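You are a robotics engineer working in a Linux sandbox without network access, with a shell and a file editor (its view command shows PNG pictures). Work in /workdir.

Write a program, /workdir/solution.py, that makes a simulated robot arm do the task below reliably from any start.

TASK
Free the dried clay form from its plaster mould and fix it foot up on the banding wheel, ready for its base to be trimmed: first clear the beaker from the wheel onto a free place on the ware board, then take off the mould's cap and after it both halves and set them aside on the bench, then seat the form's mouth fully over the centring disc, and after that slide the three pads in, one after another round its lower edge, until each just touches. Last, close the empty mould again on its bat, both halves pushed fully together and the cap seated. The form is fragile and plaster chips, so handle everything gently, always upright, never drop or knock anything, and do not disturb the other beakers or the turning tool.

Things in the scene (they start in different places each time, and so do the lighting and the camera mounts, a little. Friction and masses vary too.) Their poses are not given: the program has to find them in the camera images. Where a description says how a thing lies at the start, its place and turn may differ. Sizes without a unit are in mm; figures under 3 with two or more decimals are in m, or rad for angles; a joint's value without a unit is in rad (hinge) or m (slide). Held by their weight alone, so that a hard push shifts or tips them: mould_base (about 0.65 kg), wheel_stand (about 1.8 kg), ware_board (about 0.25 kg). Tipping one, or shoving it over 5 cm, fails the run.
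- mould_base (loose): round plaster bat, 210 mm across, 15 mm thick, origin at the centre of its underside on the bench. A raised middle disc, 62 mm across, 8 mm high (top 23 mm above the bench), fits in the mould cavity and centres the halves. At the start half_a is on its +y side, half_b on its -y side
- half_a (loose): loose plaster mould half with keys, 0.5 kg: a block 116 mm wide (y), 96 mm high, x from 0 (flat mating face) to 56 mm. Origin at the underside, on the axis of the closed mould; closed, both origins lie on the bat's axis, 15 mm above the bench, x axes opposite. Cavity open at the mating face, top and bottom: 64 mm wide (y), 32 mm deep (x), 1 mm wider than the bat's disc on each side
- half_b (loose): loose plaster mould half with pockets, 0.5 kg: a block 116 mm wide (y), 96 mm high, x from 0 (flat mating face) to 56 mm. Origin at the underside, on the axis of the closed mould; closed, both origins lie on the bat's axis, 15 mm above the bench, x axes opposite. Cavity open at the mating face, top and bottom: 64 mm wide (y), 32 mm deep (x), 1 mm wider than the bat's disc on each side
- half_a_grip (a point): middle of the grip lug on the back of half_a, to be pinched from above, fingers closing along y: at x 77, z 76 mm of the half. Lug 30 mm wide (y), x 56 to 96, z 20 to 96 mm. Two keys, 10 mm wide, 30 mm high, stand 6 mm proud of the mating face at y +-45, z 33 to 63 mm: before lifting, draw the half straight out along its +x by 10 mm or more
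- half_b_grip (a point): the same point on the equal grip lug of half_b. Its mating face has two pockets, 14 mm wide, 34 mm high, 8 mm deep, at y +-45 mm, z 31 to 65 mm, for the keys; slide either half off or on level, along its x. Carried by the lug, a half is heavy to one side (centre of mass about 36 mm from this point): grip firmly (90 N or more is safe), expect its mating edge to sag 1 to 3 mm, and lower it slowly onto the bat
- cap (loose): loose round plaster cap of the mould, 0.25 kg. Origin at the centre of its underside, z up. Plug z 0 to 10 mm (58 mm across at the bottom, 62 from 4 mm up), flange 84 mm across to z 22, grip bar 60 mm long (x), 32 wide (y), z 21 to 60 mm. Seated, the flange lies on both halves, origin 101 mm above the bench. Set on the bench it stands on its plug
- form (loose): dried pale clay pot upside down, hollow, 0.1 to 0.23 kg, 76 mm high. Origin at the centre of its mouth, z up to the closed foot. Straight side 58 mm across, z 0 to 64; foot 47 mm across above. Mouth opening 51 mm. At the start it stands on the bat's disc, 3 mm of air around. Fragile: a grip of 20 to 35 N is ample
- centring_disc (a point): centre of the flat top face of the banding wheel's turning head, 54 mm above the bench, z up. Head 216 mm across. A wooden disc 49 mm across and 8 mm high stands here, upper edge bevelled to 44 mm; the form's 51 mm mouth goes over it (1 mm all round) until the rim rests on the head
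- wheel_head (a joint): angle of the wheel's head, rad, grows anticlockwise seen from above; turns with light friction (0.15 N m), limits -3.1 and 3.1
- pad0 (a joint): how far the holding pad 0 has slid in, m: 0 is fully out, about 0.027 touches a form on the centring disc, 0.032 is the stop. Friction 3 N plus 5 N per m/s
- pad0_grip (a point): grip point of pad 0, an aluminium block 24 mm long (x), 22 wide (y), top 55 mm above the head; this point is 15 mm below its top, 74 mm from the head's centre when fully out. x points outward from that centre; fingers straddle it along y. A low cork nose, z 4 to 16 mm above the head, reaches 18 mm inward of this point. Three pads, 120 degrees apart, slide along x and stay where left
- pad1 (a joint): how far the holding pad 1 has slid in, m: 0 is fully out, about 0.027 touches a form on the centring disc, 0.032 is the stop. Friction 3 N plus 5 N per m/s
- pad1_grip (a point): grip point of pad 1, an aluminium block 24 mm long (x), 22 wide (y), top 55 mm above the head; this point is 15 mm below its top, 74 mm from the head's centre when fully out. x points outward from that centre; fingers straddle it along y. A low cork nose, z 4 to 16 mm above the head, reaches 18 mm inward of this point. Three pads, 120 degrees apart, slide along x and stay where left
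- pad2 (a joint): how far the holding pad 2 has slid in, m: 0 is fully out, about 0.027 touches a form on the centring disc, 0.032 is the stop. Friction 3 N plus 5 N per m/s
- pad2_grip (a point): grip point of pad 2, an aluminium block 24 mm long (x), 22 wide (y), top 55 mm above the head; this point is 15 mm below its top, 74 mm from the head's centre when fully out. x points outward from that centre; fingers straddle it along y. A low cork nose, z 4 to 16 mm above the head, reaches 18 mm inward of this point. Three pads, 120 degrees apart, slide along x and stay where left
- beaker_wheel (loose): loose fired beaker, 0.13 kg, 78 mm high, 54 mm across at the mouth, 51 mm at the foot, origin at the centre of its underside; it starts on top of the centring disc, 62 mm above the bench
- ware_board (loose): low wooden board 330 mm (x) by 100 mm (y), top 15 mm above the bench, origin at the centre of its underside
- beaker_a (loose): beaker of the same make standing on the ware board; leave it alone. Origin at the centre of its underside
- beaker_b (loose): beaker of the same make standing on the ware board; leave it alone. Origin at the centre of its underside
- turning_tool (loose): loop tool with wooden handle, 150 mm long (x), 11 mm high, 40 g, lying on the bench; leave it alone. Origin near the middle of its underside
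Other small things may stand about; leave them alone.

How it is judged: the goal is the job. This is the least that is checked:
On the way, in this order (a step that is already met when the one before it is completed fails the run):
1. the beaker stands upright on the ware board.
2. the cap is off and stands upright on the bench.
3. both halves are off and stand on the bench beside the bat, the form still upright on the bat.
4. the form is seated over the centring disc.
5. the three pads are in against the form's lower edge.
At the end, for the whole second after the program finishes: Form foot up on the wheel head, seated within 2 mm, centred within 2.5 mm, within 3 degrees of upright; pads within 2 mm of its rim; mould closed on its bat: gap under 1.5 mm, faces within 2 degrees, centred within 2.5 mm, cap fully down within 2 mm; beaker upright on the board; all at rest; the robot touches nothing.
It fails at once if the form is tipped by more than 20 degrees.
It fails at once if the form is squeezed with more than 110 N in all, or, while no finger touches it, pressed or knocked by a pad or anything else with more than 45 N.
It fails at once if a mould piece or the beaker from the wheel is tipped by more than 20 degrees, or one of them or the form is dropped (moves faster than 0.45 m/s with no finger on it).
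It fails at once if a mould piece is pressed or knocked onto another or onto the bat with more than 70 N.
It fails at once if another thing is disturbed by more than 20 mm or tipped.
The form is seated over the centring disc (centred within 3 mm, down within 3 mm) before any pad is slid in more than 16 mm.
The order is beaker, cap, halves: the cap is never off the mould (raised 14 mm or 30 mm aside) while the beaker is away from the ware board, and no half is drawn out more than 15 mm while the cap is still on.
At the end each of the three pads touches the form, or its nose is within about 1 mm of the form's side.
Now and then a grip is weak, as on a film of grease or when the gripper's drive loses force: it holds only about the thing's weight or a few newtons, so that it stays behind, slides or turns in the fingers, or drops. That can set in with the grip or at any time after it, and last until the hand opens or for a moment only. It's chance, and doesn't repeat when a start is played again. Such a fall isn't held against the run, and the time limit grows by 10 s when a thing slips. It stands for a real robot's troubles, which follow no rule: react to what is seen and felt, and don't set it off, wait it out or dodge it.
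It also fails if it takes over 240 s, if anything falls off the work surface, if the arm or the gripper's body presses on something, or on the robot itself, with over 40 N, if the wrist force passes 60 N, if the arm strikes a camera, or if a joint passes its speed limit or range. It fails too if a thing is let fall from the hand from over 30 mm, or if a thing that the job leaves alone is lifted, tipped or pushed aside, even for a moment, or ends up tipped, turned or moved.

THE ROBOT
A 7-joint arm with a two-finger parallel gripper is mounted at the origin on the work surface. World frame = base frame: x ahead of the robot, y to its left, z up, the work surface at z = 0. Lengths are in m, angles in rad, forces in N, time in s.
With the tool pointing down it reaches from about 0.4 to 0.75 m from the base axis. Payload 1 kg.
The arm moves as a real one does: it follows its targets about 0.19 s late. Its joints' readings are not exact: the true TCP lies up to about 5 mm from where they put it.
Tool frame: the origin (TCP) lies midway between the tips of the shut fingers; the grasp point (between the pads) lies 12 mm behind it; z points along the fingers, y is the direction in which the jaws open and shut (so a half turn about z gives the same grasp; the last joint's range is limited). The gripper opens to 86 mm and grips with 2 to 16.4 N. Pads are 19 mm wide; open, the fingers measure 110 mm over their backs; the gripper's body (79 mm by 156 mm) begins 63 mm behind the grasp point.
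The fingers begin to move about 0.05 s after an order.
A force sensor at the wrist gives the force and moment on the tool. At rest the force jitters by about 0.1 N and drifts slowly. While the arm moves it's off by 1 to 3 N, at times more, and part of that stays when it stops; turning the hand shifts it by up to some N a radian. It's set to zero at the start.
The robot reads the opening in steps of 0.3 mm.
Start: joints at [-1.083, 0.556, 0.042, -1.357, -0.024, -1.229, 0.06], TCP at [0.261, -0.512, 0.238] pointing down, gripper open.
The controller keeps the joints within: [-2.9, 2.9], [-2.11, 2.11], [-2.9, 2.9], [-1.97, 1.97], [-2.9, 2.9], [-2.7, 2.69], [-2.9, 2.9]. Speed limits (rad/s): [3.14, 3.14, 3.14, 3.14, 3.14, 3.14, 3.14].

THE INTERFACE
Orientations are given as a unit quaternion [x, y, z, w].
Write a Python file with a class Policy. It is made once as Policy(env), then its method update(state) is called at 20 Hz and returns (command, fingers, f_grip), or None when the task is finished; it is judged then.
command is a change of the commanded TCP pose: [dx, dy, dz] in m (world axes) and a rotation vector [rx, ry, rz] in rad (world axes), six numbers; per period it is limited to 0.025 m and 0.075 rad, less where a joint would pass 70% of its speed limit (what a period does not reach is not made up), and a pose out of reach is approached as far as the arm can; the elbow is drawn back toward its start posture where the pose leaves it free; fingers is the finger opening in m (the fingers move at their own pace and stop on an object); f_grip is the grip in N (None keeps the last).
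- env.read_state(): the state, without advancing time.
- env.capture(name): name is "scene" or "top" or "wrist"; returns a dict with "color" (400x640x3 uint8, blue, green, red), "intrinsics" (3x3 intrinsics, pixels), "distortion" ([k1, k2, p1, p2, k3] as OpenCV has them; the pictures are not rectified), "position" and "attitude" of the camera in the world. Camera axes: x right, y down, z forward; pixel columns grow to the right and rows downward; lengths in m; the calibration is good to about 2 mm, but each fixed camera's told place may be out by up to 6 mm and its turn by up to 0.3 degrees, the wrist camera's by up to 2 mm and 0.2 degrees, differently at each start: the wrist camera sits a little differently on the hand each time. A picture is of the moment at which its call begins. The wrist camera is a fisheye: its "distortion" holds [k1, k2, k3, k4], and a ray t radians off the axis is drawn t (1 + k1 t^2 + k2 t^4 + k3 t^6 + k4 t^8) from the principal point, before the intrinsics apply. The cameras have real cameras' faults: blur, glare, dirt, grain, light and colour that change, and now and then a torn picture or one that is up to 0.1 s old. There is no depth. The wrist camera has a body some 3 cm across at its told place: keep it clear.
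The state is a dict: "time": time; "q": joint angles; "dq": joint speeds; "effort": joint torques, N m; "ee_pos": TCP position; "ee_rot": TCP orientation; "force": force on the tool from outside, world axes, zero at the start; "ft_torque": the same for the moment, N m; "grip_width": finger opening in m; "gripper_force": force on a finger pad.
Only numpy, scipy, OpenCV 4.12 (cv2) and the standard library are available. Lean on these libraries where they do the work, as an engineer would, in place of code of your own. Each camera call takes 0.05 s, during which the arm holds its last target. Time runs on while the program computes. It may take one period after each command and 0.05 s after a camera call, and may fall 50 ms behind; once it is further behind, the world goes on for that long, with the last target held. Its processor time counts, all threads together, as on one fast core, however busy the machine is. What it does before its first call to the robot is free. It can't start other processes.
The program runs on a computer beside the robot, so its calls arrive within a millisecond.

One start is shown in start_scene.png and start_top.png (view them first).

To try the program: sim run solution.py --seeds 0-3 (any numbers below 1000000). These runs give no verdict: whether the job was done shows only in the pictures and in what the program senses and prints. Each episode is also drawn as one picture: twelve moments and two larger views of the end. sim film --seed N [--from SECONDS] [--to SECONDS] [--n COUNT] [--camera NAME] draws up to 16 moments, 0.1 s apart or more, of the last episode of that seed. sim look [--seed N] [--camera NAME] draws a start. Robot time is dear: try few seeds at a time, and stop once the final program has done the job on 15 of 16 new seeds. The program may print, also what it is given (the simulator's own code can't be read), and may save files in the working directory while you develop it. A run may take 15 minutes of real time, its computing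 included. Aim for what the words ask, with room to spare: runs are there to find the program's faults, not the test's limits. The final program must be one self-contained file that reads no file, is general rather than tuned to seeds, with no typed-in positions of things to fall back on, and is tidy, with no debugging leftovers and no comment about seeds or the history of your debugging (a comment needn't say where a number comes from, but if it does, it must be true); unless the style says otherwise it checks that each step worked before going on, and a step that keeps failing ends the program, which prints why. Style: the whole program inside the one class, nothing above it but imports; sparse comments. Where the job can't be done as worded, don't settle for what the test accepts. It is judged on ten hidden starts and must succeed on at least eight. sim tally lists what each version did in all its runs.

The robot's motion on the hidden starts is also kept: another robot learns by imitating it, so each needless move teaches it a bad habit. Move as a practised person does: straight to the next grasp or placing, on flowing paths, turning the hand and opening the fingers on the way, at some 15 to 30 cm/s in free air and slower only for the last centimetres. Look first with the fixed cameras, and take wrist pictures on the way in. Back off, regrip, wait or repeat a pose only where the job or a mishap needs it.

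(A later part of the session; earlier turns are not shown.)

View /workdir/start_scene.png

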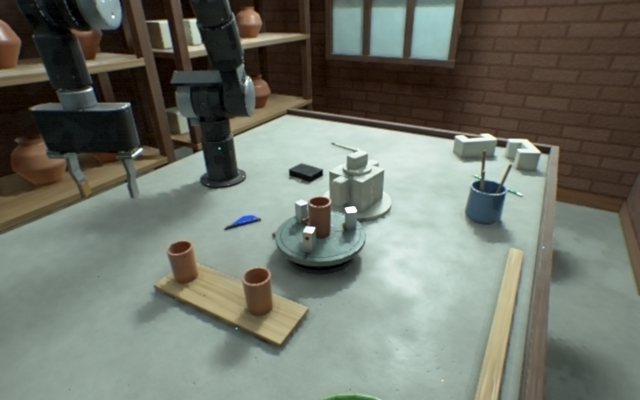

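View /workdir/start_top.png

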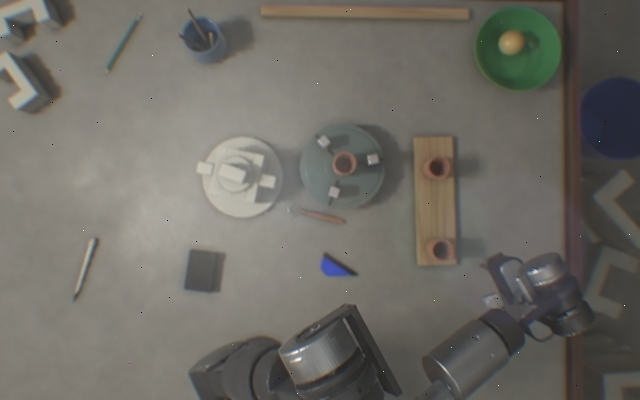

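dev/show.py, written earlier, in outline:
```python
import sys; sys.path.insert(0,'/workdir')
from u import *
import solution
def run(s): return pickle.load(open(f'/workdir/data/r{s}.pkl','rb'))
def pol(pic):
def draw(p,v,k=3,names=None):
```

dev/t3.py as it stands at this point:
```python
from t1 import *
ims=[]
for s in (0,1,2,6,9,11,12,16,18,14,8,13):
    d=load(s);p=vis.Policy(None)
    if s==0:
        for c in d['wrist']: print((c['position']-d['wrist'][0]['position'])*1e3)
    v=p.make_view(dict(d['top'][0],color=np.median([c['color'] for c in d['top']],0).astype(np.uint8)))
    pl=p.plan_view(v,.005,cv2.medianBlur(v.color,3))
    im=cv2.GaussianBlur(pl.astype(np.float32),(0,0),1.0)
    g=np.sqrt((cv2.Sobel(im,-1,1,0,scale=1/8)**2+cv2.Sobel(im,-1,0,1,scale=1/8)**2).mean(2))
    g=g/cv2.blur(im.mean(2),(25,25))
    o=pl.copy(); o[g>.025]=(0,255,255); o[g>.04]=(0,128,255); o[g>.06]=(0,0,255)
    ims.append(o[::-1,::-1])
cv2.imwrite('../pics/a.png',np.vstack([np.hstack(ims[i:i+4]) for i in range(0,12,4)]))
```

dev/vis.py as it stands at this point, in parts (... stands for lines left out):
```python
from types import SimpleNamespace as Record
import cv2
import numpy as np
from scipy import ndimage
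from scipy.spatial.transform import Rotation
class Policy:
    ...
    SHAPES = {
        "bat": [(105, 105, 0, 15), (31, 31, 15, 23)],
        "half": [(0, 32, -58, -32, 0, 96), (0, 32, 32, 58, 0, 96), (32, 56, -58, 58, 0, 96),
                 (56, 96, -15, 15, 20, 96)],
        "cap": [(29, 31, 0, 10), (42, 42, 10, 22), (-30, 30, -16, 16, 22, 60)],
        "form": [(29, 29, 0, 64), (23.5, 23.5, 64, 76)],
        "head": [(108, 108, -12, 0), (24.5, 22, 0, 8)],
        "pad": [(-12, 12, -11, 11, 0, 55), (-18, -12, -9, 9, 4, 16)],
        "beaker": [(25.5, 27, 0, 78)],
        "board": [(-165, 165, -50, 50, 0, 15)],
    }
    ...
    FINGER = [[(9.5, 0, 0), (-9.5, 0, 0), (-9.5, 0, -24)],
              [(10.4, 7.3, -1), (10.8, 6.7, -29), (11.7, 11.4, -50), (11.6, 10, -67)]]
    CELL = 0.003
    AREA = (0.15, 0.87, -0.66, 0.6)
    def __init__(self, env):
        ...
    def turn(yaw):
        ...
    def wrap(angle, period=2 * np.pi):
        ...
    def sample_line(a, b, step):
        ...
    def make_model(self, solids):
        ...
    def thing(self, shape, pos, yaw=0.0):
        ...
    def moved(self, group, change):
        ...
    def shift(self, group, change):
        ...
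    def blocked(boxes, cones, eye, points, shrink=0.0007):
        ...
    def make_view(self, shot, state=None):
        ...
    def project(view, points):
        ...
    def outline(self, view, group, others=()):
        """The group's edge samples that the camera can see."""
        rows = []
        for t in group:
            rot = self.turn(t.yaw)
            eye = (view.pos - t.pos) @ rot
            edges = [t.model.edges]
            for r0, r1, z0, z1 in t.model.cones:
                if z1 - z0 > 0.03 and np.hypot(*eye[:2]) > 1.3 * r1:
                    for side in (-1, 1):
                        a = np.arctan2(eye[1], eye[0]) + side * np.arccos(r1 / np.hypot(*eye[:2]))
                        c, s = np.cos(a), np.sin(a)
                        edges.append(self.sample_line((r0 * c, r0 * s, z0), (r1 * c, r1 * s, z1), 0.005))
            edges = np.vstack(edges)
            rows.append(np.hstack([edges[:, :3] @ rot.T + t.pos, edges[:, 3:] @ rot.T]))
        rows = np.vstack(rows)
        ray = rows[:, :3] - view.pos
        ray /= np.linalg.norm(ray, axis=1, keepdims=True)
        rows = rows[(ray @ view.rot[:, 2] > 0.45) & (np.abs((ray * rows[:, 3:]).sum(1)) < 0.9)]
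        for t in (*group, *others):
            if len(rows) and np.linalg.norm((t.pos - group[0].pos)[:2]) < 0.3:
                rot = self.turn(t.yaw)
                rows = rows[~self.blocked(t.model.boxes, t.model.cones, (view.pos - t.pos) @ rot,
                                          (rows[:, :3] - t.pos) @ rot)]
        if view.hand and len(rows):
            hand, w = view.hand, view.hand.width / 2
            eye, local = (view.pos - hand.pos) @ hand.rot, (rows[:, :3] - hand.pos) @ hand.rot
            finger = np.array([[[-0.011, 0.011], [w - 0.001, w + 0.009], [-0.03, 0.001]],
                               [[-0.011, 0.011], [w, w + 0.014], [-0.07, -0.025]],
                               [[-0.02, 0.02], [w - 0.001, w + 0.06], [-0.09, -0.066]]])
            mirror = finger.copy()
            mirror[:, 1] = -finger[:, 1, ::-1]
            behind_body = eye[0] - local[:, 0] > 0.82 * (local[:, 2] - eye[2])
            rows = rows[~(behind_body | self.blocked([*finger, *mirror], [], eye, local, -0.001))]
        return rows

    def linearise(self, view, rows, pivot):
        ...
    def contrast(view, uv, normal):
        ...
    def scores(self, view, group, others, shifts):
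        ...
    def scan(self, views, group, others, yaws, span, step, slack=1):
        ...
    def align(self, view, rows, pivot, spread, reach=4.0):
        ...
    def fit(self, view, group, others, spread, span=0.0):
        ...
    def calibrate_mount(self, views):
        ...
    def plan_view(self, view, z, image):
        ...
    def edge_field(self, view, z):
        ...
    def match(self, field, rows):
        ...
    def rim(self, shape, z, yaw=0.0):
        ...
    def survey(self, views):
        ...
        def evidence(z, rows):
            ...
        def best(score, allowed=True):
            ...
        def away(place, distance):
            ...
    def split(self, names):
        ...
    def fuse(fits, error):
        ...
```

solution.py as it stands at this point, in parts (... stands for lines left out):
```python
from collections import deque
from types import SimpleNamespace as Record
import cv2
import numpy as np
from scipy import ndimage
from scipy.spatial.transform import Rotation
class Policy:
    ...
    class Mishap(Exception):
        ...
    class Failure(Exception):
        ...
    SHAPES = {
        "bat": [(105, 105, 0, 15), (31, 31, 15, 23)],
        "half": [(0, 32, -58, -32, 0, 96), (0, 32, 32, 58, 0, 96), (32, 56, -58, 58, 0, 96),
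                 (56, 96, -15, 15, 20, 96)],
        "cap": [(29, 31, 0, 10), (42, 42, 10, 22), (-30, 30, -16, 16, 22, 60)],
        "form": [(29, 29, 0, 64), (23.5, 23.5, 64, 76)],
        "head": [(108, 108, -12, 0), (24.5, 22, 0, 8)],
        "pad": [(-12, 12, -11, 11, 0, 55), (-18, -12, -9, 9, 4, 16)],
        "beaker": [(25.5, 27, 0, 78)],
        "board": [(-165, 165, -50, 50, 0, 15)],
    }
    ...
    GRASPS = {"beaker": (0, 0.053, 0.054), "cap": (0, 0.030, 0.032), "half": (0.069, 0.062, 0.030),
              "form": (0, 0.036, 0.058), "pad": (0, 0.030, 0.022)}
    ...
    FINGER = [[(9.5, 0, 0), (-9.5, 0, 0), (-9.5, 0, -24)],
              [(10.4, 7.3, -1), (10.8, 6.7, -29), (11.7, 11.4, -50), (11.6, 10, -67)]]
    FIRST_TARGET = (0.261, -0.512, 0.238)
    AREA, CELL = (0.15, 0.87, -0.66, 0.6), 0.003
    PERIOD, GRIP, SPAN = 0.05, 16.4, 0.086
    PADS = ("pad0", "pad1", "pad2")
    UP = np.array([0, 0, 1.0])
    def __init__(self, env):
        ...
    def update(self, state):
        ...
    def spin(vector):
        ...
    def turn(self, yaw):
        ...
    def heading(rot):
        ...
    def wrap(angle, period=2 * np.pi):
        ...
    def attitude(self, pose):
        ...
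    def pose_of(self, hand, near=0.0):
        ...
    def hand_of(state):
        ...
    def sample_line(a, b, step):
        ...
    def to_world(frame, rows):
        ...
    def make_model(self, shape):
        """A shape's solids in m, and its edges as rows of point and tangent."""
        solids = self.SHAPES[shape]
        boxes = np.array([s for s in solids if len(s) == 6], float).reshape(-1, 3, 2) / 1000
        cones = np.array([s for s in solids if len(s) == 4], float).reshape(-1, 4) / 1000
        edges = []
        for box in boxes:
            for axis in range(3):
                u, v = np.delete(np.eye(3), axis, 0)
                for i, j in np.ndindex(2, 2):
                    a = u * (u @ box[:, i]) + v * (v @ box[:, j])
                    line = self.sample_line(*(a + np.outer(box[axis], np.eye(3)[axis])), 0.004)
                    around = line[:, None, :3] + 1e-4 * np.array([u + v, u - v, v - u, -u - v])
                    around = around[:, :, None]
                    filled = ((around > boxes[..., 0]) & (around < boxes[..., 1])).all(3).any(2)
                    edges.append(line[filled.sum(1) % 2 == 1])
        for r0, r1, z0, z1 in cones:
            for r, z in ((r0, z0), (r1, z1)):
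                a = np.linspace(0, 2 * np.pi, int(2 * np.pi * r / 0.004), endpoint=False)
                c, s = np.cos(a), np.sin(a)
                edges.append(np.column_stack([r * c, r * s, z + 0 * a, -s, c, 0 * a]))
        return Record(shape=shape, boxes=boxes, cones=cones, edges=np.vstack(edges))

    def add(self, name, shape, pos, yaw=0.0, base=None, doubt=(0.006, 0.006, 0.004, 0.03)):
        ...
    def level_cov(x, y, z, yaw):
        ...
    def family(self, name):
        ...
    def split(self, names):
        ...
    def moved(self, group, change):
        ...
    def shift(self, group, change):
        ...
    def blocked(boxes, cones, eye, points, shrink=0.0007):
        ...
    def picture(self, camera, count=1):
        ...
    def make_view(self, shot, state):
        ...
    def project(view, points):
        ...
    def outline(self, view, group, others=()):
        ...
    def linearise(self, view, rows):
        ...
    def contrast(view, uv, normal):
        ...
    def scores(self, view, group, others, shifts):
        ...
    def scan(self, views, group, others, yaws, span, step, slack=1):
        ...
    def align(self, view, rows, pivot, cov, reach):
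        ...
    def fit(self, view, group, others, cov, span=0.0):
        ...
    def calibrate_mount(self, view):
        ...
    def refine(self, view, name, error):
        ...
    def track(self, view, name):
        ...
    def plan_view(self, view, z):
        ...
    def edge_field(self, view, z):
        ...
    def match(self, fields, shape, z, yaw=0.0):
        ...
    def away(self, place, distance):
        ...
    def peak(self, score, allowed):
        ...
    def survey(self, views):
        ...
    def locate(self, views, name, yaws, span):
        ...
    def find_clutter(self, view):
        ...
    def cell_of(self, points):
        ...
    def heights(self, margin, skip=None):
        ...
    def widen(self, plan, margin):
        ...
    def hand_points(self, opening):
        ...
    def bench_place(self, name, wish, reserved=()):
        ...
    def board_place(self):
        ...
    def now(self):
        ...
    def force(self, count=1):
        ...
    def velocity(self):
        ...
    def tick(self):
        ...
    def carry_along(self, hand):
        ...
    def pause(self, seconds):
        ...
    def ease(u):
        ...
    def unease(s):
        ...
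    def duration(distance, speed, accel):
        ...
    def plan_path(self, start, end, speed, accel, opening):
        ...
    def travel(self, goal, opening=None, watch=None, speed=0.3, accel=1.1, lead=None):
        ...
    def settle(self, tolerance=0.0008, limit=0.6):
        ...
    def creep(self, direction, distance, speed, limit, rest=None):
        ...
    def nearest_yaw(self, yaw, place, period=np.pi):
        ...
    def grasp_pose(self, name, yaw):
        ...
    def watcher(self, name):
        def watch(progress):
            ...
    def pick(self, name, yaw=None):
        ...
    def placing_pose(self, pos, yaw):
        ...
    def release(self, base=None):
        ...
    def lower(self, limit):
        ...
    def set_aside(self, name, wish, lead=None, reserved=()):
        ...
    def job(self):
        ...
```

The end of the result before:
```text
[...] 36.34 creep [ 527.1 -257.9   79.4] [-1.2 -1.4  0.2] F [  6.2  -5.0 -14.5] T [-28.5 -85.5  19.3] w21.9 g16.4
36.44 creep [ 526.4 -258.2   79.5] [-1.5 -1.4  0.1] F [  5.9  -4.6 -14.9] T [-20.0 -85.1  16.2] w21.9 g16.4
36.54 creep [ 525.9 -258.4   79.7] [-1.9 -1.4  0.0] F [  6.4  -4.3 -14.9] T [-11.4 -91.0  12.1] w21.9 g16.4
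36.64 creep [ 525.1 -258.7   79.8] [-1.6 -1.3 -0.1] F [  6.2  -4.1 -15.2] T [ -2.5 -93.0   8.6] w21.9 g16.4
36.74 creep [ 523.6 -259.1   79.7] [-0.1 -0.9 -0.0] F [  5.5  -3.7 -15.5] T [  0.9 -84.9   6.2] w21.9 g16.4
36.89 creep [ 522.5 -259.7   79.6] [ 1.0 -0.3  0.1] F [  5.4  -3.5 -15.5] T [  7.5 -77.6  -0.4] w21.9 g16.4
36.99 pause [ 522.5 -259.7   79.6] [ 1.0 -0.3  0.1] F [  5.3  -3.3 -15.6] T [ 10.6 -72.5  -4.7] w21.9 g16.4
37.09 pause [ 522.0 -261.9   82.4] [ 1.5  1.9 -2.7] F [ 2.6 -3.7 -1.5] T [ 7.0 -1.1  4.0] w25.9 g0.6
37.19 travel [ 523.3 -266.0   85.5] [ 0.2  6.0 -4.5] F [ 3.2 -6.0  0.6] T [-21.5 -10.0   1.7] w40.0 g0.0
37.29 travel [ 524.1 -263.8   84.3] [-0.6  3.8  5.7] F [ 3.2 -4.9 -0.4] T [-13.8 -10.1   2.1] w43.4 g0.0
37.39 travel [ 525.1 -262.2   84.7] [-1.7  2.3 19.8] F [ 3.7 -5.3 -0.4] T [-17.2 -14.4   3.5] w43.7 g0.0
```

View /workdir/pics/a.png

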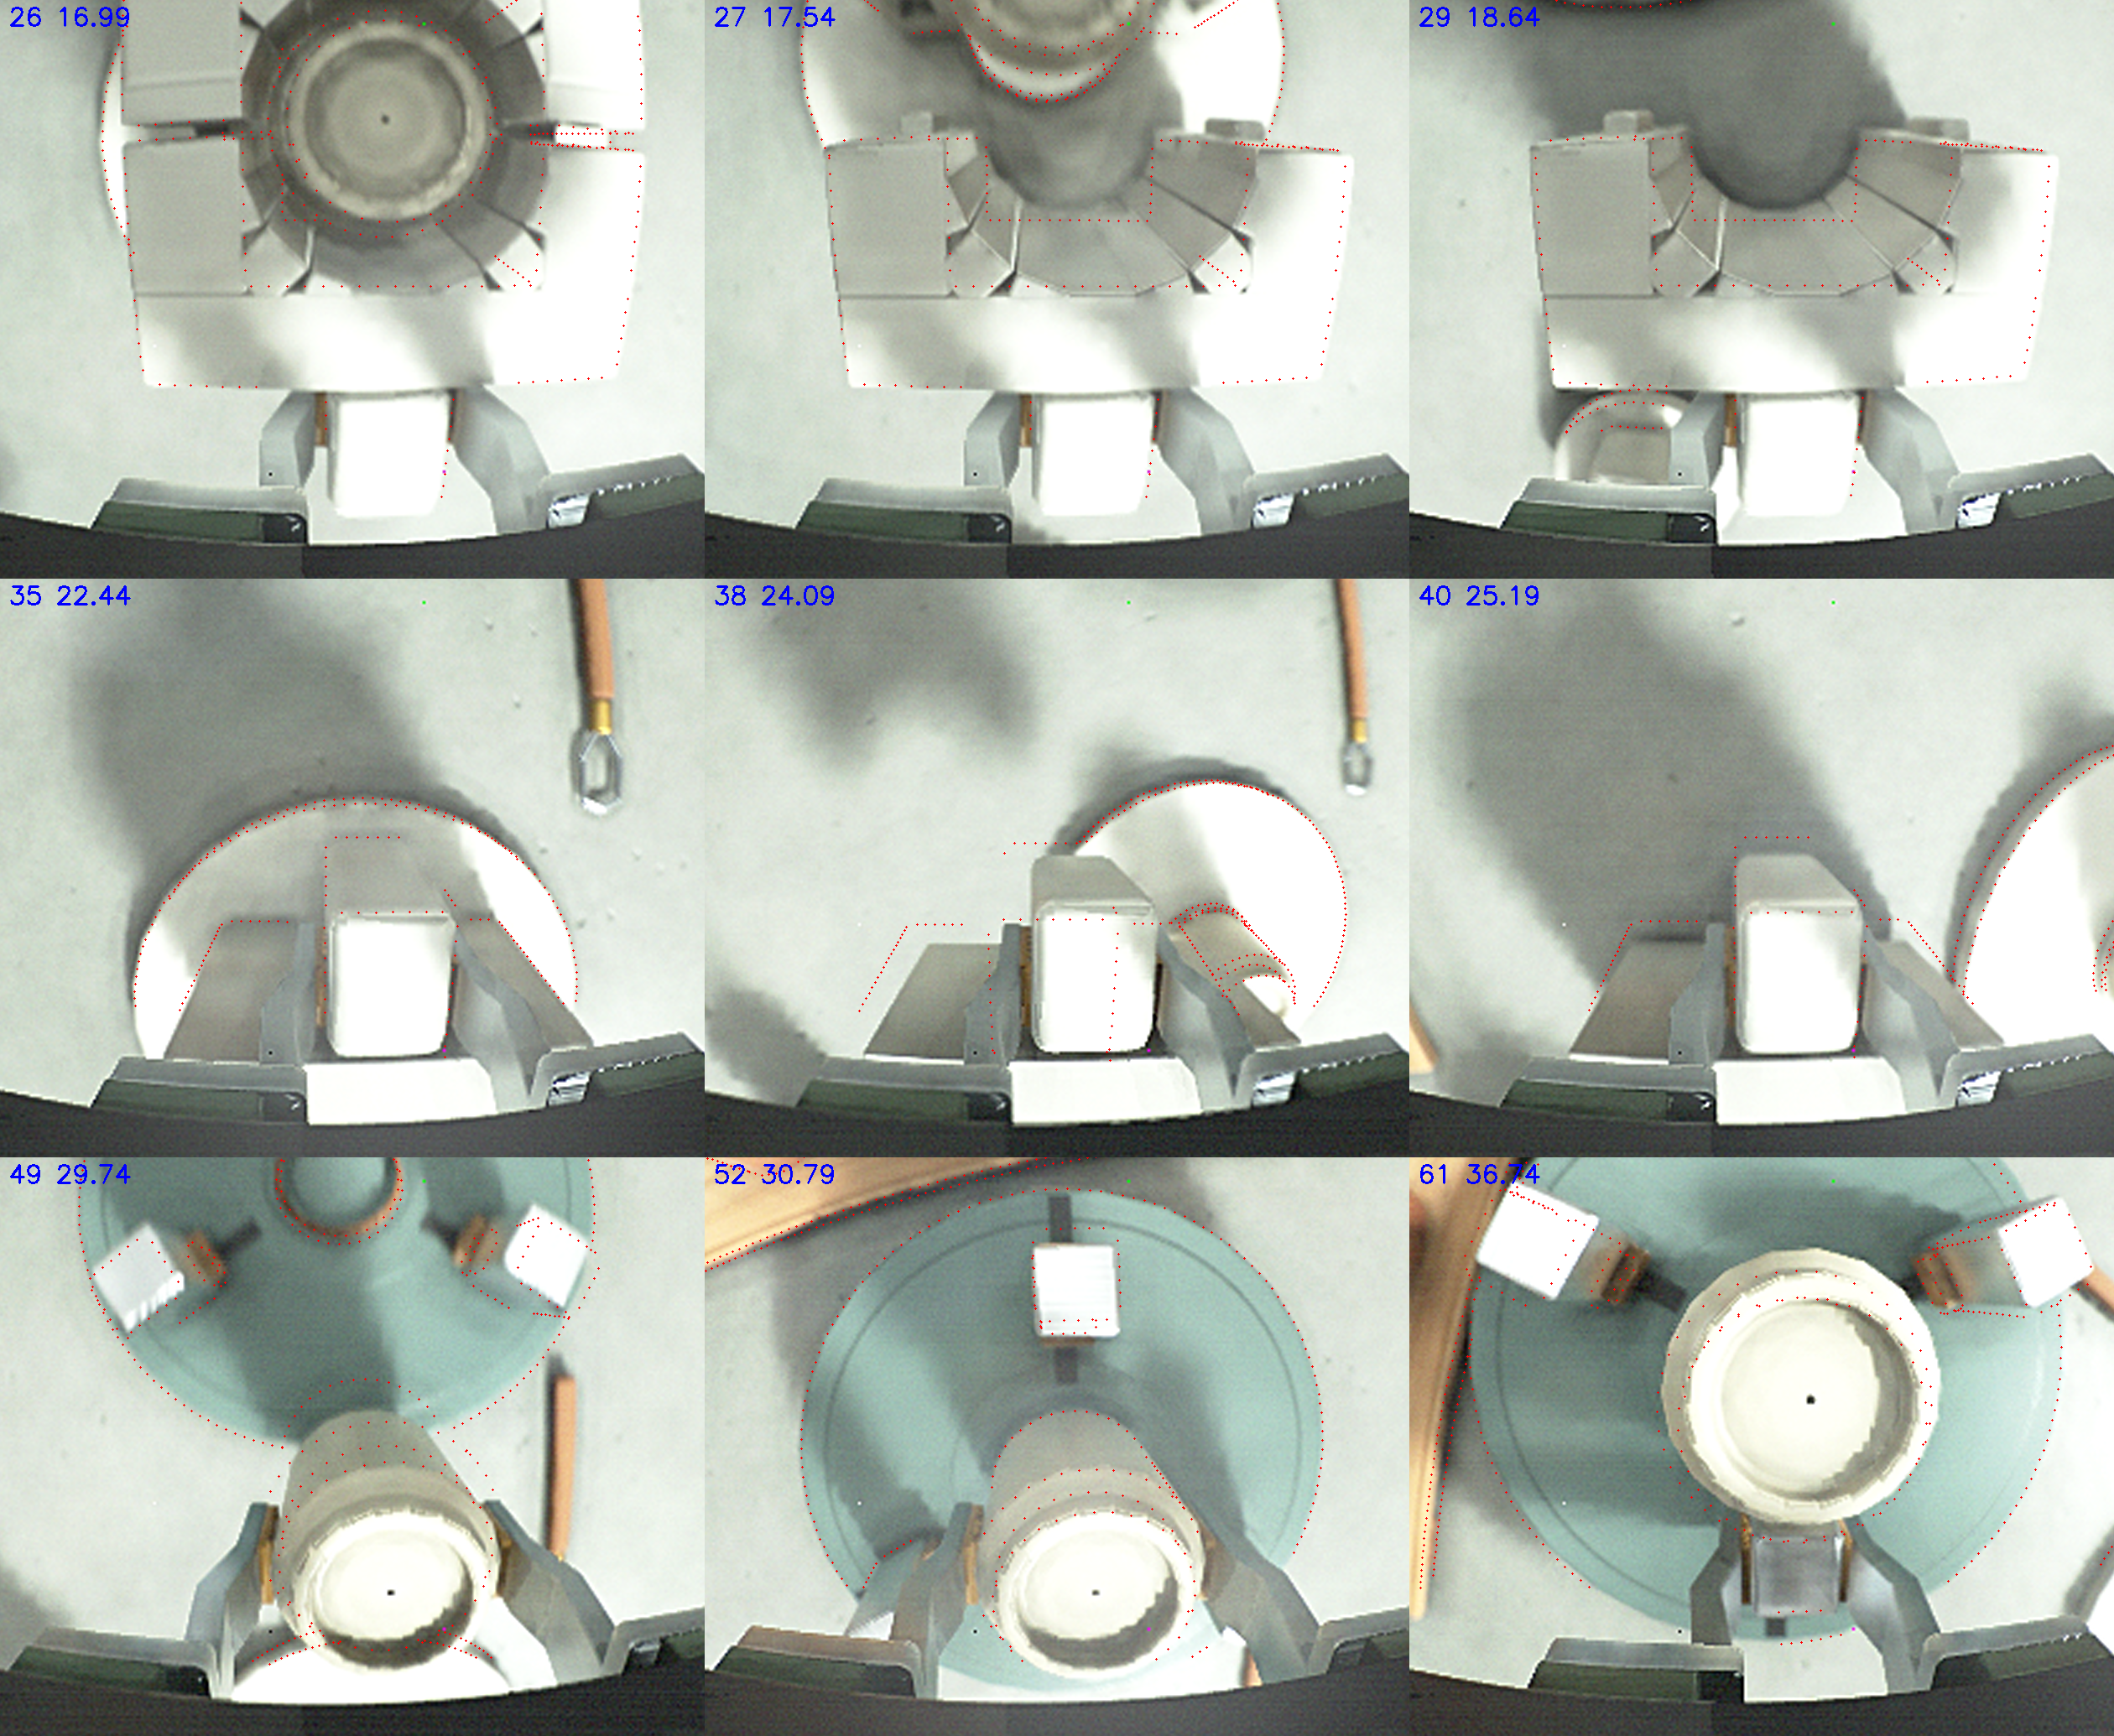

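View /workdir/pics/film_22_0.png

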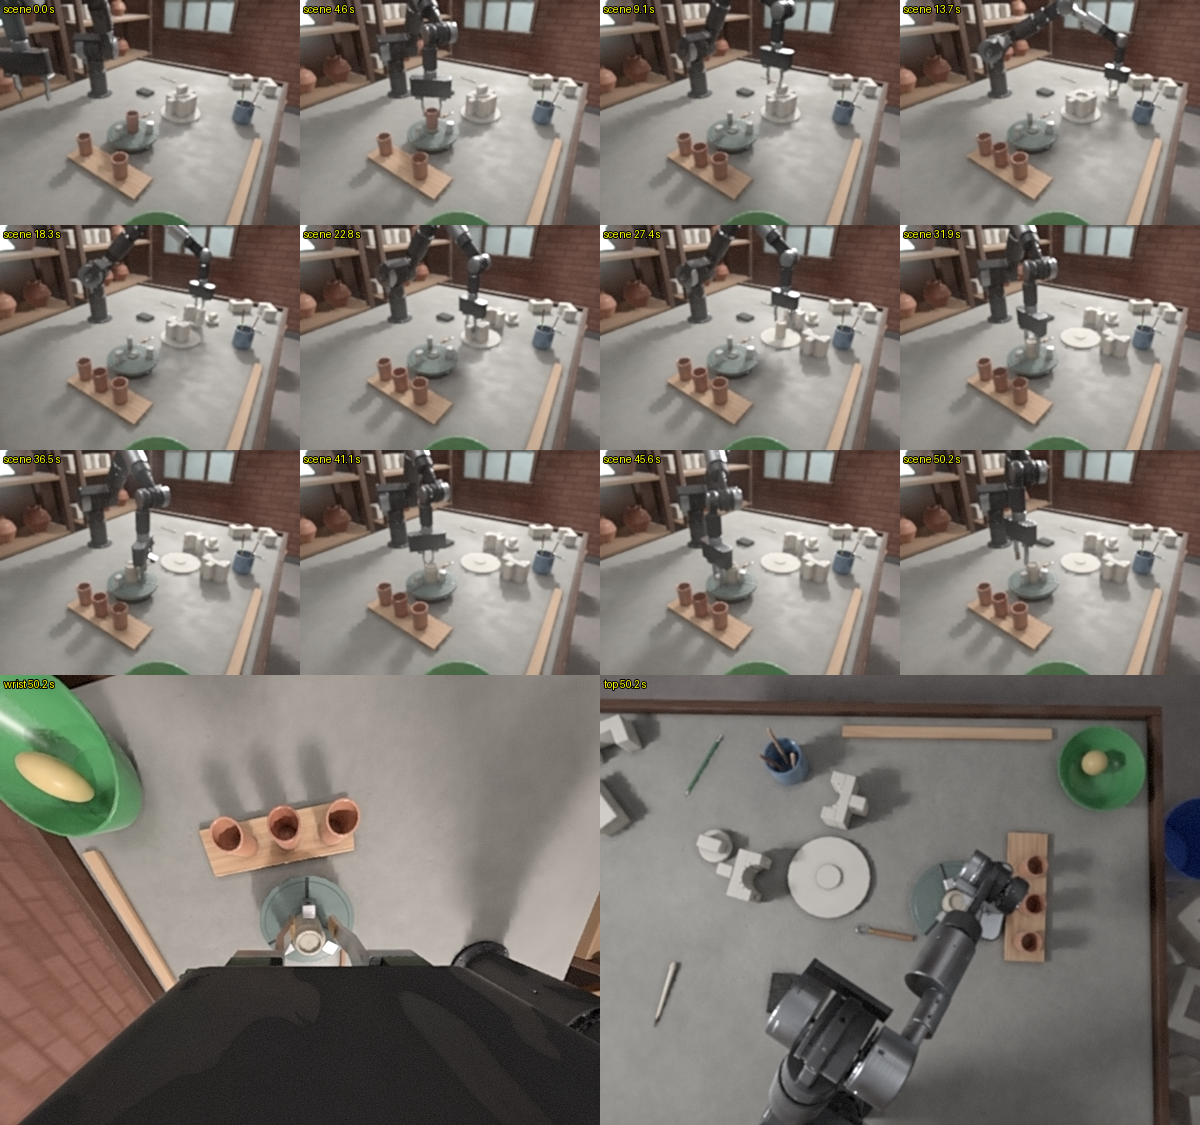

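```bash
cd /workdir/dev; cat > fir.py <<'E'
from show import *
log,pics,ev=run(0)
t=np.array([l['time'] for l in log[1:]]);k=np.round((t-t[0])/.05).astype(int)
S=np.array([l['sent'][:3] for l in log[1:]]);P=np.array([l['ee_pos'] for l in log[1:]])
# command is issued after any picture of that update: it holds from one period before the next state
U=np.zeros((k[-1]+1,3));U[:]=S[0]
for i in range(len(k)-1): U[k[i+1]-1:]=S[i]
ok=[i for i in range(len(k)) if k[i]>14 and 'creep' not in log[i+1]['where']]
n=10
A=np.concatenate([np.stack([U[k[i]-j]-U[k[i]-1] for j in range(2,n)],1) for i in ok]);b=np.concatenate([P[i]-U[k[i]-1] for i in ok])
x=np.linalg.lstsq(A,b,rcond=1e-2)[0];w=np.r_[1-x.sum(),x]
with np.printoptions(precision=3):print(w,(w*np.arange(1,n)).sum()*.05,np.std(A@x-b))
for ax in range(3):
    x=np.linalg.lstsq(A[ax::3],b[ax::3],rcond=1e-2)[0];w=np.r_[1-x.sum(),x]
    with np.printoptions(precision=3):print(w,(w*np.arange(1,n)).sum()*.05)
def plot(rows,t0,t1,f):
    H=170;im=np.full((H*len(rows),1900,3),255,np.uint8)
    for r,(name,Y,sc) in enumerate(rows):
        for g in(-1,0,1): cv2.line(im,(0,int(H*(r+.5+g*.2))),(1900,int(H*(r+.5+g*.2))),(210,)*3)
        cv2.putText(im,f'{name} grid {sc}',(5,H*r+15),0,.5,(0,0,0))
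        for j in range(Y.shape[1]):
            cv2.polylines(im,[np.c_[(t-t0)/(t1-t0)*1900,H*(r+.5-.2*np.clip(Y[:,j]/sc,-2.4,2.4))].astype(np.int32)],False,[(0,0,255),(0,160,0),(255,0,0),(0,0,0)][j],1,16)
    for s in range(int(t0),int(t1)+1): cv2.putText(im,str(s),(int((s-t0)/(t1-t0)*1900),im.shape[0]-4),0,.4,(0,0,0))
    cv2.imwrite(f,im)
w=np.r_[0,.2,.3,.25,.15,.1];w=np.r_[1-np.linalg.lstsq(A,b,rcond=1e-2)[0].sum(),np.linalg.lstsq(A,b,rcond=1e-2)[0]]
E=np.array([sum(w[j]*U[max(kk-1-j,0)] for j in range(len(w))) for kk in k])-P
dq=np.array([l['dq'] for l in log[1:]]);ef=np.array([l['effort'] for l in log[1:]]);F=np.array([l['force'] for l in log[1:]])
plot([('vel',np.gradient(P,t,axis=0),.1),('err',E*1e3,2),('dq 1 2 4 6',dq[:,[0,1,3,5]],.1),('dq 3 5',dq[:,[2,4]],.1),('eff 1 2 4 6',(ef-np.median(ef,0))[:,[0,1,3,5]],5),('F',F,4)],13,33,'../pics/a.png')
E
python3 fir.py
```

View /workdir/pics/a.png

```text
[-0.125  0.152  0.128  0.432  0.202  0.079  0.098  0.006  0.027] 0.2378423557154933 0.00237456916993459
[-0.081  0.154  0.235  0.356  0.064  0.023  0.105  0.004  0.139] 0.24186278203773115
[ 0.002 -0.011  0.182  0.350  0.307  0.111  0.012 -0.025  0.072] 0.23291224494751597
[-0.377  0.524 -0.098  0.623  0.066  0.092  0.145  0.003  0.022] 0.24930631317900415
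```

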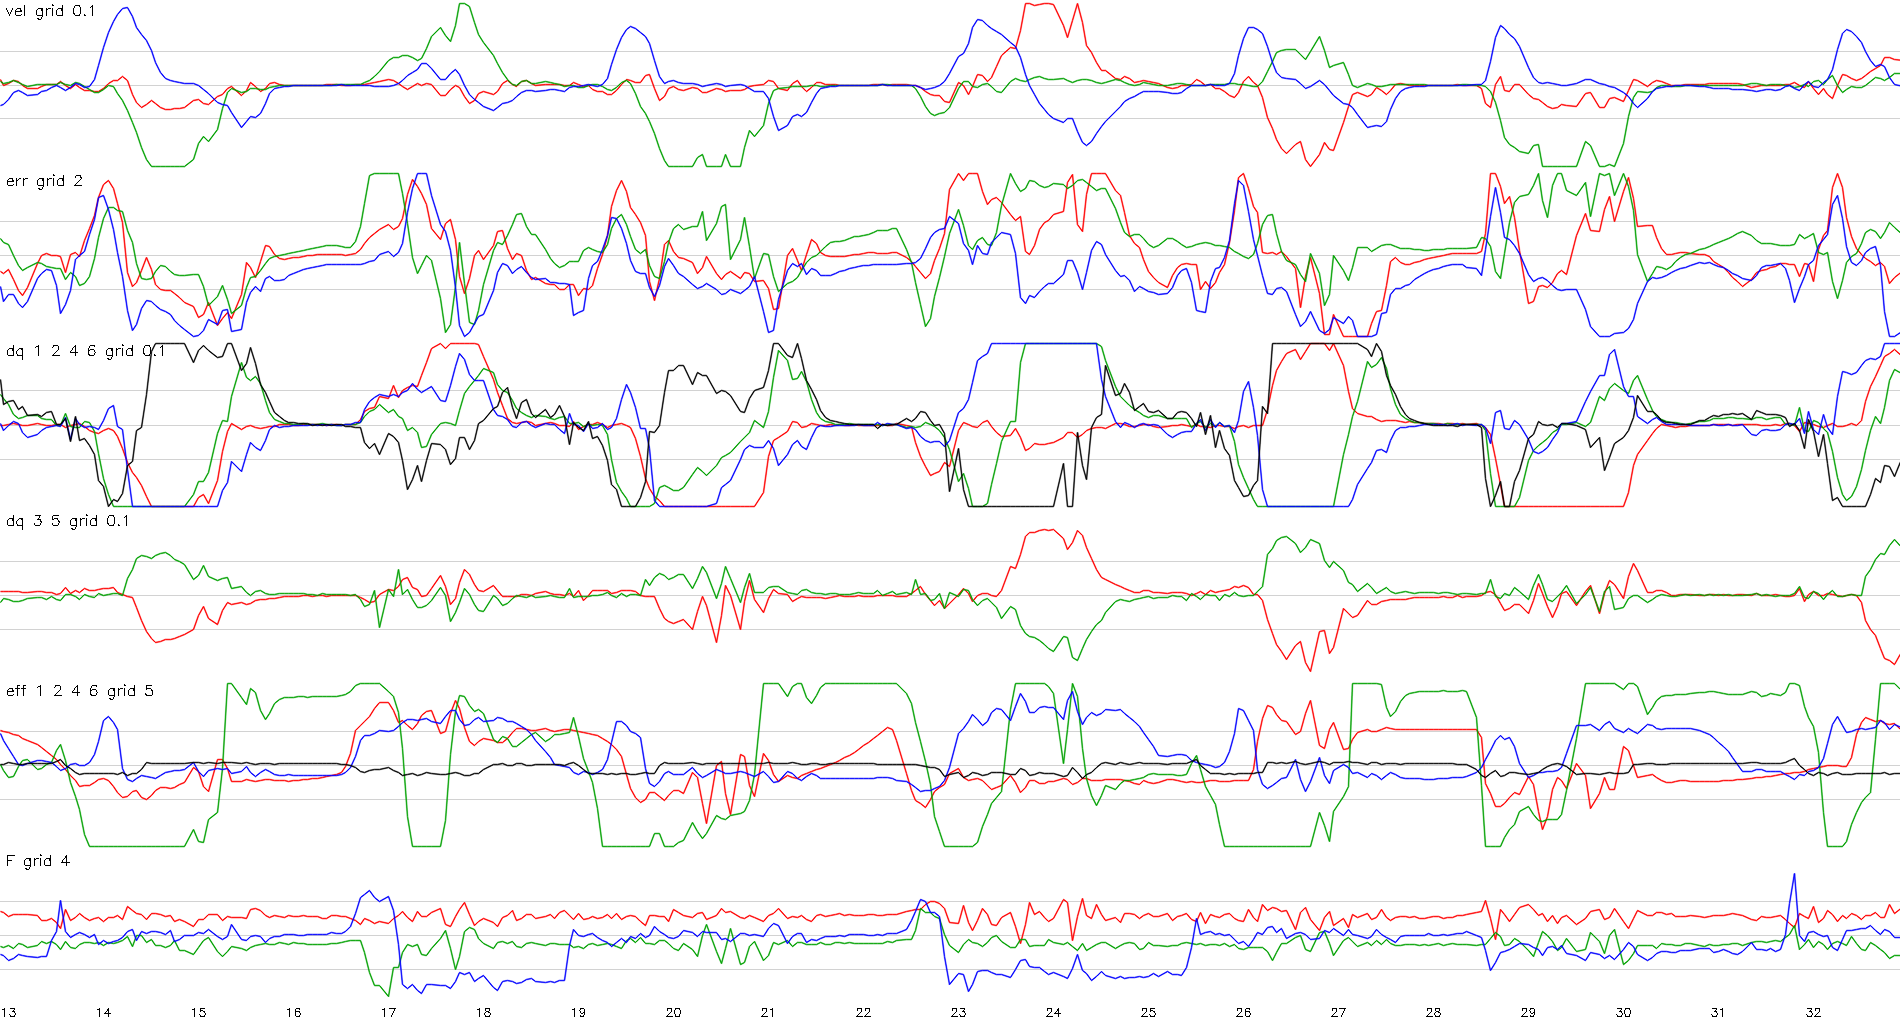

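```bash
cd /workdir; python3 - <<'E'
s=open('solution.py').read()
s=s.replace('''        return Record(shape=shape, boxes=boxes, cones=cones, edges=np.vstack(edges))
''','''        edges = np.vstack(edges)
        if shape == "half":
            # The cavity is round, not the square notch that the boxes leave.
            a = np.linspace(-1.5, 1.5, 25)
            c, s = np.cos(a), np.sin(a)
            edges = edges[(edges[:, 0] < 0.001) | (np.abs(edges[:, :2]).max(1) > 0.033)]
            edges = np.vstack([edges, *(np.column_stack([0.0324 * c, 0.0324 * s, z + 0 * a, -s, c, 0 * a])
                                        for z in (0, 0.096))])
        return Record(shape=shape, boxes=boxes, cones=cones, edges=edges)
''')
open('solution.py','w').write(s)
E
cd dev; cat > t5.py <<'E'
from show import *
log,pics,ev=run(int(sys.argv[1]))
for i,c in enumerate(pics):
    if not c['held'] or c['held'].startswith('pad'): continue
    p,v=pol(c); g,o=p.split([c['held']]); H=v.hand
    l=min(log,key=lambda l:abs(l['time']-c['st']['time']+.02)); 
    if i and pics[i-1]['held']==c['held']: g[0].pos=H.pos+H.rot@rel[0]; g[0].rot=H.rot@rel[1]
    else: rel=((g[0].pos-H.pos)@H.rot,H.rot.T@g[0].rot)
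    B=np.kron(np.eye(2),H.rot); piv=np.eye(6); piv[:3,3:]=-np.cross(np.eye(3),H.pos-.012*H.rot[:,2]-g[0].pos).T*-1*-1
    cov=B@np.diag(np.square([.004,.002,.005,.01,.08,.02]))@B.T
    f=p.fit(v,g,o,cov); sd=np.sqrt(np.diag(B.T@np.linalg.inv(f.info+np.linalg.inv(cov))@B))
    k=np.array([1e3]*3+[57.3]*3)
    print(i,'%.1f'%c['st']['time'],c['held'],B.T@f.change*k,'sd',sd*k,'%.2f'%f.share,f.count)
E
python3 t5.py 0; python3 show.py 0 log 41.6 42.8
```

```text
6 4.5 beaker [ 4.0 -1.5 -4.9  0.8  2.5 -0.2] sd [0.4 0.3 0.8 0.3 0.3 1.1] 0.60 70
7 4.9 beaker [-0.0 -2.1  3.9 -0.2  4.6  0.0] sd [0.8 0.4 0.7 0.3 0.5 1.1] 0.43 68
8 5.1 beaker [-0.4  0.6  5.9  0.3  1.2 -0.1] sd [0.4 0.3 0.6 0.3 0.3 1.1] 0.66 74
9 5.2 beaker [ 2.0  0.0 -4.6  0.0 -1.0 -0.0] sd [0.6 0.6 0.9 0.4 0.5 1.1] 0.24 51
10 5.4 beaker [-0.4 -0.1  5.8  0.7  1.3 -0.1] sd [0.4 0.3 0.6 0.3 0.3 1.1] 0.66 70
11 5.7 beaker [-4.2  0.3  4.3  0.0 -2.3 -0.0] sd [0.7 0.6 1.3 0.5 0.6 1.1] 0.23 50
12 5.8 beaker [-0.6  1.3  0.2 -0.1  1.4 -0.0] sd [0.4 0.4 0.6 0.3 0.3 1.1] 0.63 73
13 6.3 beaker [ 0.3  0.2 -1.7  0.2  0.7 -0.1] sd [0.4 0.4 0.5 0.3 0.3 1.1] 0.72 68
18 11.1 cap [1.5 0.6 7.8 0.3 3.5 2.2] sd [0.3 0.2 0.8 0.4 0.4 0.5] 0.62 105
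19 11.6 cap [0.6 0.9 2.6 0.4 2.2 0.0] sd [0.3 0.2 0.8 0.3 0.4 0.6] 0.62 100
20 12.2 cap [ 1.2  0.5  1.6 -0.1  2.6  1.3] sd [0.3 0.2 0.8 0.4 0.4 0.5] 0.58 100
21 12.7 cap [ 1.1  0.8  0.6 -0.3  1.4  3.9] sd [0.2 0.2 0.8 0.3 0.4 0.6] 0.61 98
22 13.3 cap [ 1.3  0.6 -0.2 -0.2  1.3  3.9] sd [0.2 0.2 0.8 0.3 0.4 0.6] 0.57 98
26 17.0 half_a [ 2.8  0.7 -2.3 -0.3  2.1  0.2] sd [0.4 0.4 0.3 0.3 0.3 0.1] 0.63 120
27 17.5 half_a [ 3.6  0.3 -3.5 -0.1  2.7  0.4] sd [0.2 0.3 0.2 0.2 0.2 0.1] 0.60 152
28 18.1 half_a [ 3.5  0.1 -3.4 -0.0  2.7  0.3] sd [0.2 0.2 0.2 0.2 0.2 0.1] 0.66 152
29 18.6 half_a [ 4.0 -0.1 -4.6  0.2  2.7  0.6] sd [0.2 0.3 0.2 0.2 0.2 0.1] 0.66 152
35 22.4 half_b [ 2.6 -0.3 11.4  0.8  3.6 -0.4] sd [0.4 0.3 1.4 0.3 0.4 0.3] 0.65 76
36 23.0 half_b [ 0.1  4.2  4.2 -1.2  0.9 -2.0] sd [0.6 0.4 2.0 0.4 0.5 0.3] 0.55 71
37 23.5 half_b [-2.5  1.8  9.3 -0.6  0.6 -0.1] sd [0.5 0.4 1.5 0.4 0.4 0.3] 0.45 80
38 24.1 half_b [2.1 0.1 7.8 0.0 1.4 1.3] sd [0.8 0.8 2.0 0.5 0.4 0.5] 0.17 77
39 24.6 half_b [-8.5  0.3 -3.5 -0.2 -4.3 -0.0] sd [0.4 0.4 1.5 0.3 0.4 0.3] 0.58 73
40 25.2 half_b [-6.9  0.0  0.8 -0.1 -2.8  0.3] sd [0.4 0.4 1.0 0.3 0.3 0.3] 0.51 77
45 28.4 form [-0.2  0.2  0.6  0.3  0.1  0.0] sd [0.3 0.3 0.6 0.3 0.3 1.1] 0.53 98
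46 29.0 form [-0.5  0.3  1.3  0.7  0.1 -0.0] sd [0.3 0.3 0.6 0.2 0.3 1.1] 0.61 101
47 29.5 form [ 0.0  0.2  0.9  0.7  0.3 -0.0] sd [0.3 0.3 0.6 0.2 0.3 1.1] 0.65 102
48 29.6 form [-1.9 -0.4  3.6 -0.2 -0.2  0.0] sd [0.7 0.5 0.6 0.4 0.5 1.1] 0.27 100
49 29.7 form [ 3.8 -1.4 -8.5  0.3  1.5 -0.0] sd [0.5 0.5 0.5 0.4 0.4 1.1] 0.30 105
50 30.0 form [ 0.1  0.4  1.9  0.5  0.6 -0.0] sd [0.3 0.3 0.7 0.2 0.3 1.1] 0.66 103
51 30.2 form [ 0.5  0.3  0.5  0.4  0.5 -0.0] sd [0.3 0.3 0.6 0.2 0.3 1.1] 0.68 102
52 30.8 form [ 0.4  0.2  0.5  0.5  0.4 -0.0] sd [0.3 0.3 0.6 0.2 0.3 1.1] 0.69 101
53 31.3 form [ 0.3  0.5  0.1  0.4  0.3 -0.0] sd [0.3 0.3 0.6 0.3 0.3 1.1] 0.68 100
41.64 creep [ 436.8 -238.7   79.5] [ 0.9 -0.8 -0.3] F [-2.7  3.7  2.3] T [66.0 26.5  2.9] w21.9 g16.4
41.74 creep [ 436.9 -238.8   79.5] [ 1.1 -1.0 -0.3] F [-2.6  3.8  2.1] T [68.7 24.0  3.6] w21.9 g16.4
41.79 creep [ 437.1 -239.0   79.5] [ 1.3 -1.2 -0.3] F [-2.7  3.9  2.0] T [69.0 21.5  4.7] w21.9 g16.4
41.84 creep [ 437.3 -239.2   79.5] [ 1.5 -1.4 -0.3] F [-2.7  3.7  1.8] T [69.1 23.0  3.1] w21.9 g16.4
41.89 creep [ 437.6 -239.4   79.5] [ 1.6 -1.5 -0.3] F [-2.6  3.9  1.8] T [71.4 21.6  3.2] w21.9 g16.4
41.94 creep [ 437.9 -239.7   79.5] [ 1.6 -1.5 -0.3] F [-2.2  3.6  1.7] T [72.0 20.0  2.6] w21.9 g16.4
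41.99 creep [ 438.3 -240.0   79.5] [ 1.7 -1.5 -0.3] F [-2.2  3.9  1.6] T [73.5 18.9  4.2] w21.9 g16.4
42.04 creep [ 438.6 -240.3   79.5] [ 1.7 -1.5 -0.3] F [-2.2  3.8  1.5] T [74.3 19.4  4.1] w21.9 g16.4
42.09 creep [ 439.0 -240.7   79.5] [ 1.6 -1.5 -0.3] F [-2.1  3.9  1.3] T [75.2 17.6  4.2] w21.9 g16.4
42.14 creep [ 439.4 -241.0   79.5] [ 1.6 -1.5 -0.3] F [-2.1  3.9  1.3] T [77.0 16.5  3.4] w21.9 g16.4
42.19 creep [ 439.7 -241.3   79.6] [ 1.7 -1.6 -0.3] F [-1.9  4.2  1.4] T [81.4 17.0  3.5] w21.9 g16.4
42.29 creep [ 440.0 -241.5   79.5] [ 1.8 -1.7 -0.3] F [-2.8  5.0  2.7] T [95.6 24.6  4.2] w21.9 g16.4
42.34 creep [ 440.0 -241.6   79.5] [ 2.1 -1.9 -0.3] F [-3.1  5.3  3.0] T [100.7  26.7   4.9] w21.9 g16.4
42.39 creep [ 440.1 -241.6   79.6] [ 2.4 -2.2 -0.3] F [-3.5  5.8  3.5] T [105.8  30.0   3.1] w21.9 g16.4
42.44 creep [ 440.1 -241.7   79.5] [ 2.8 -2.5 -0.3] F [-3.9  6.1  4.2] T [112.4  32.8   4.4] w21.9 g16.4
42.49 pause [ 440.2 -241.7   79.6] [-0.0 -0.0 -0.3] F [-4.2  6.4  4.7] T [116.9  38.5   4.6] w21.9 g16.4
42.54 pause [ 440.2 -241.8   79.6] [-0.1  0.0 -0.3] F [-4.8  7.0  5.4] T [123.5  41.5   3.8] w21.9 g16.4
42.59 pause [ 442.7 -245.3   79.8] [-2.5  3.6 -0.6] F [-1.1  0.1  0.4] T [2.6 5.1 0.3] w25.9 g0.0
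42.64 pause [ 441.8 -247.6   80.5] [-1.6  5.8 -1.3] F [-1.5 -1.2  0.5] T [-7.0  6.9  0.8] w33.3 g0.0
42.69 travel [ 440.3 -246.8   80.4] [-0.2  5.1  0.1] F [-2.6  0.4  0.1] T [ 0.9 17.2 -0.2] w40.0 g0.0
42.74 travel [ 442.0 -245.7   80.1] [-1.8  3.9  4.0] F [-0.5 -0.0 -0.2] T [ 0.2 -0.5  1.1] w42.5 g0.0
42.79 travel [ 442.0 -244.4   80.4] [-1.8  2.6  9.2] F [-1.5  0.7  0.2] T [6.8 6.9 1.2] w43.4 g0.0
```

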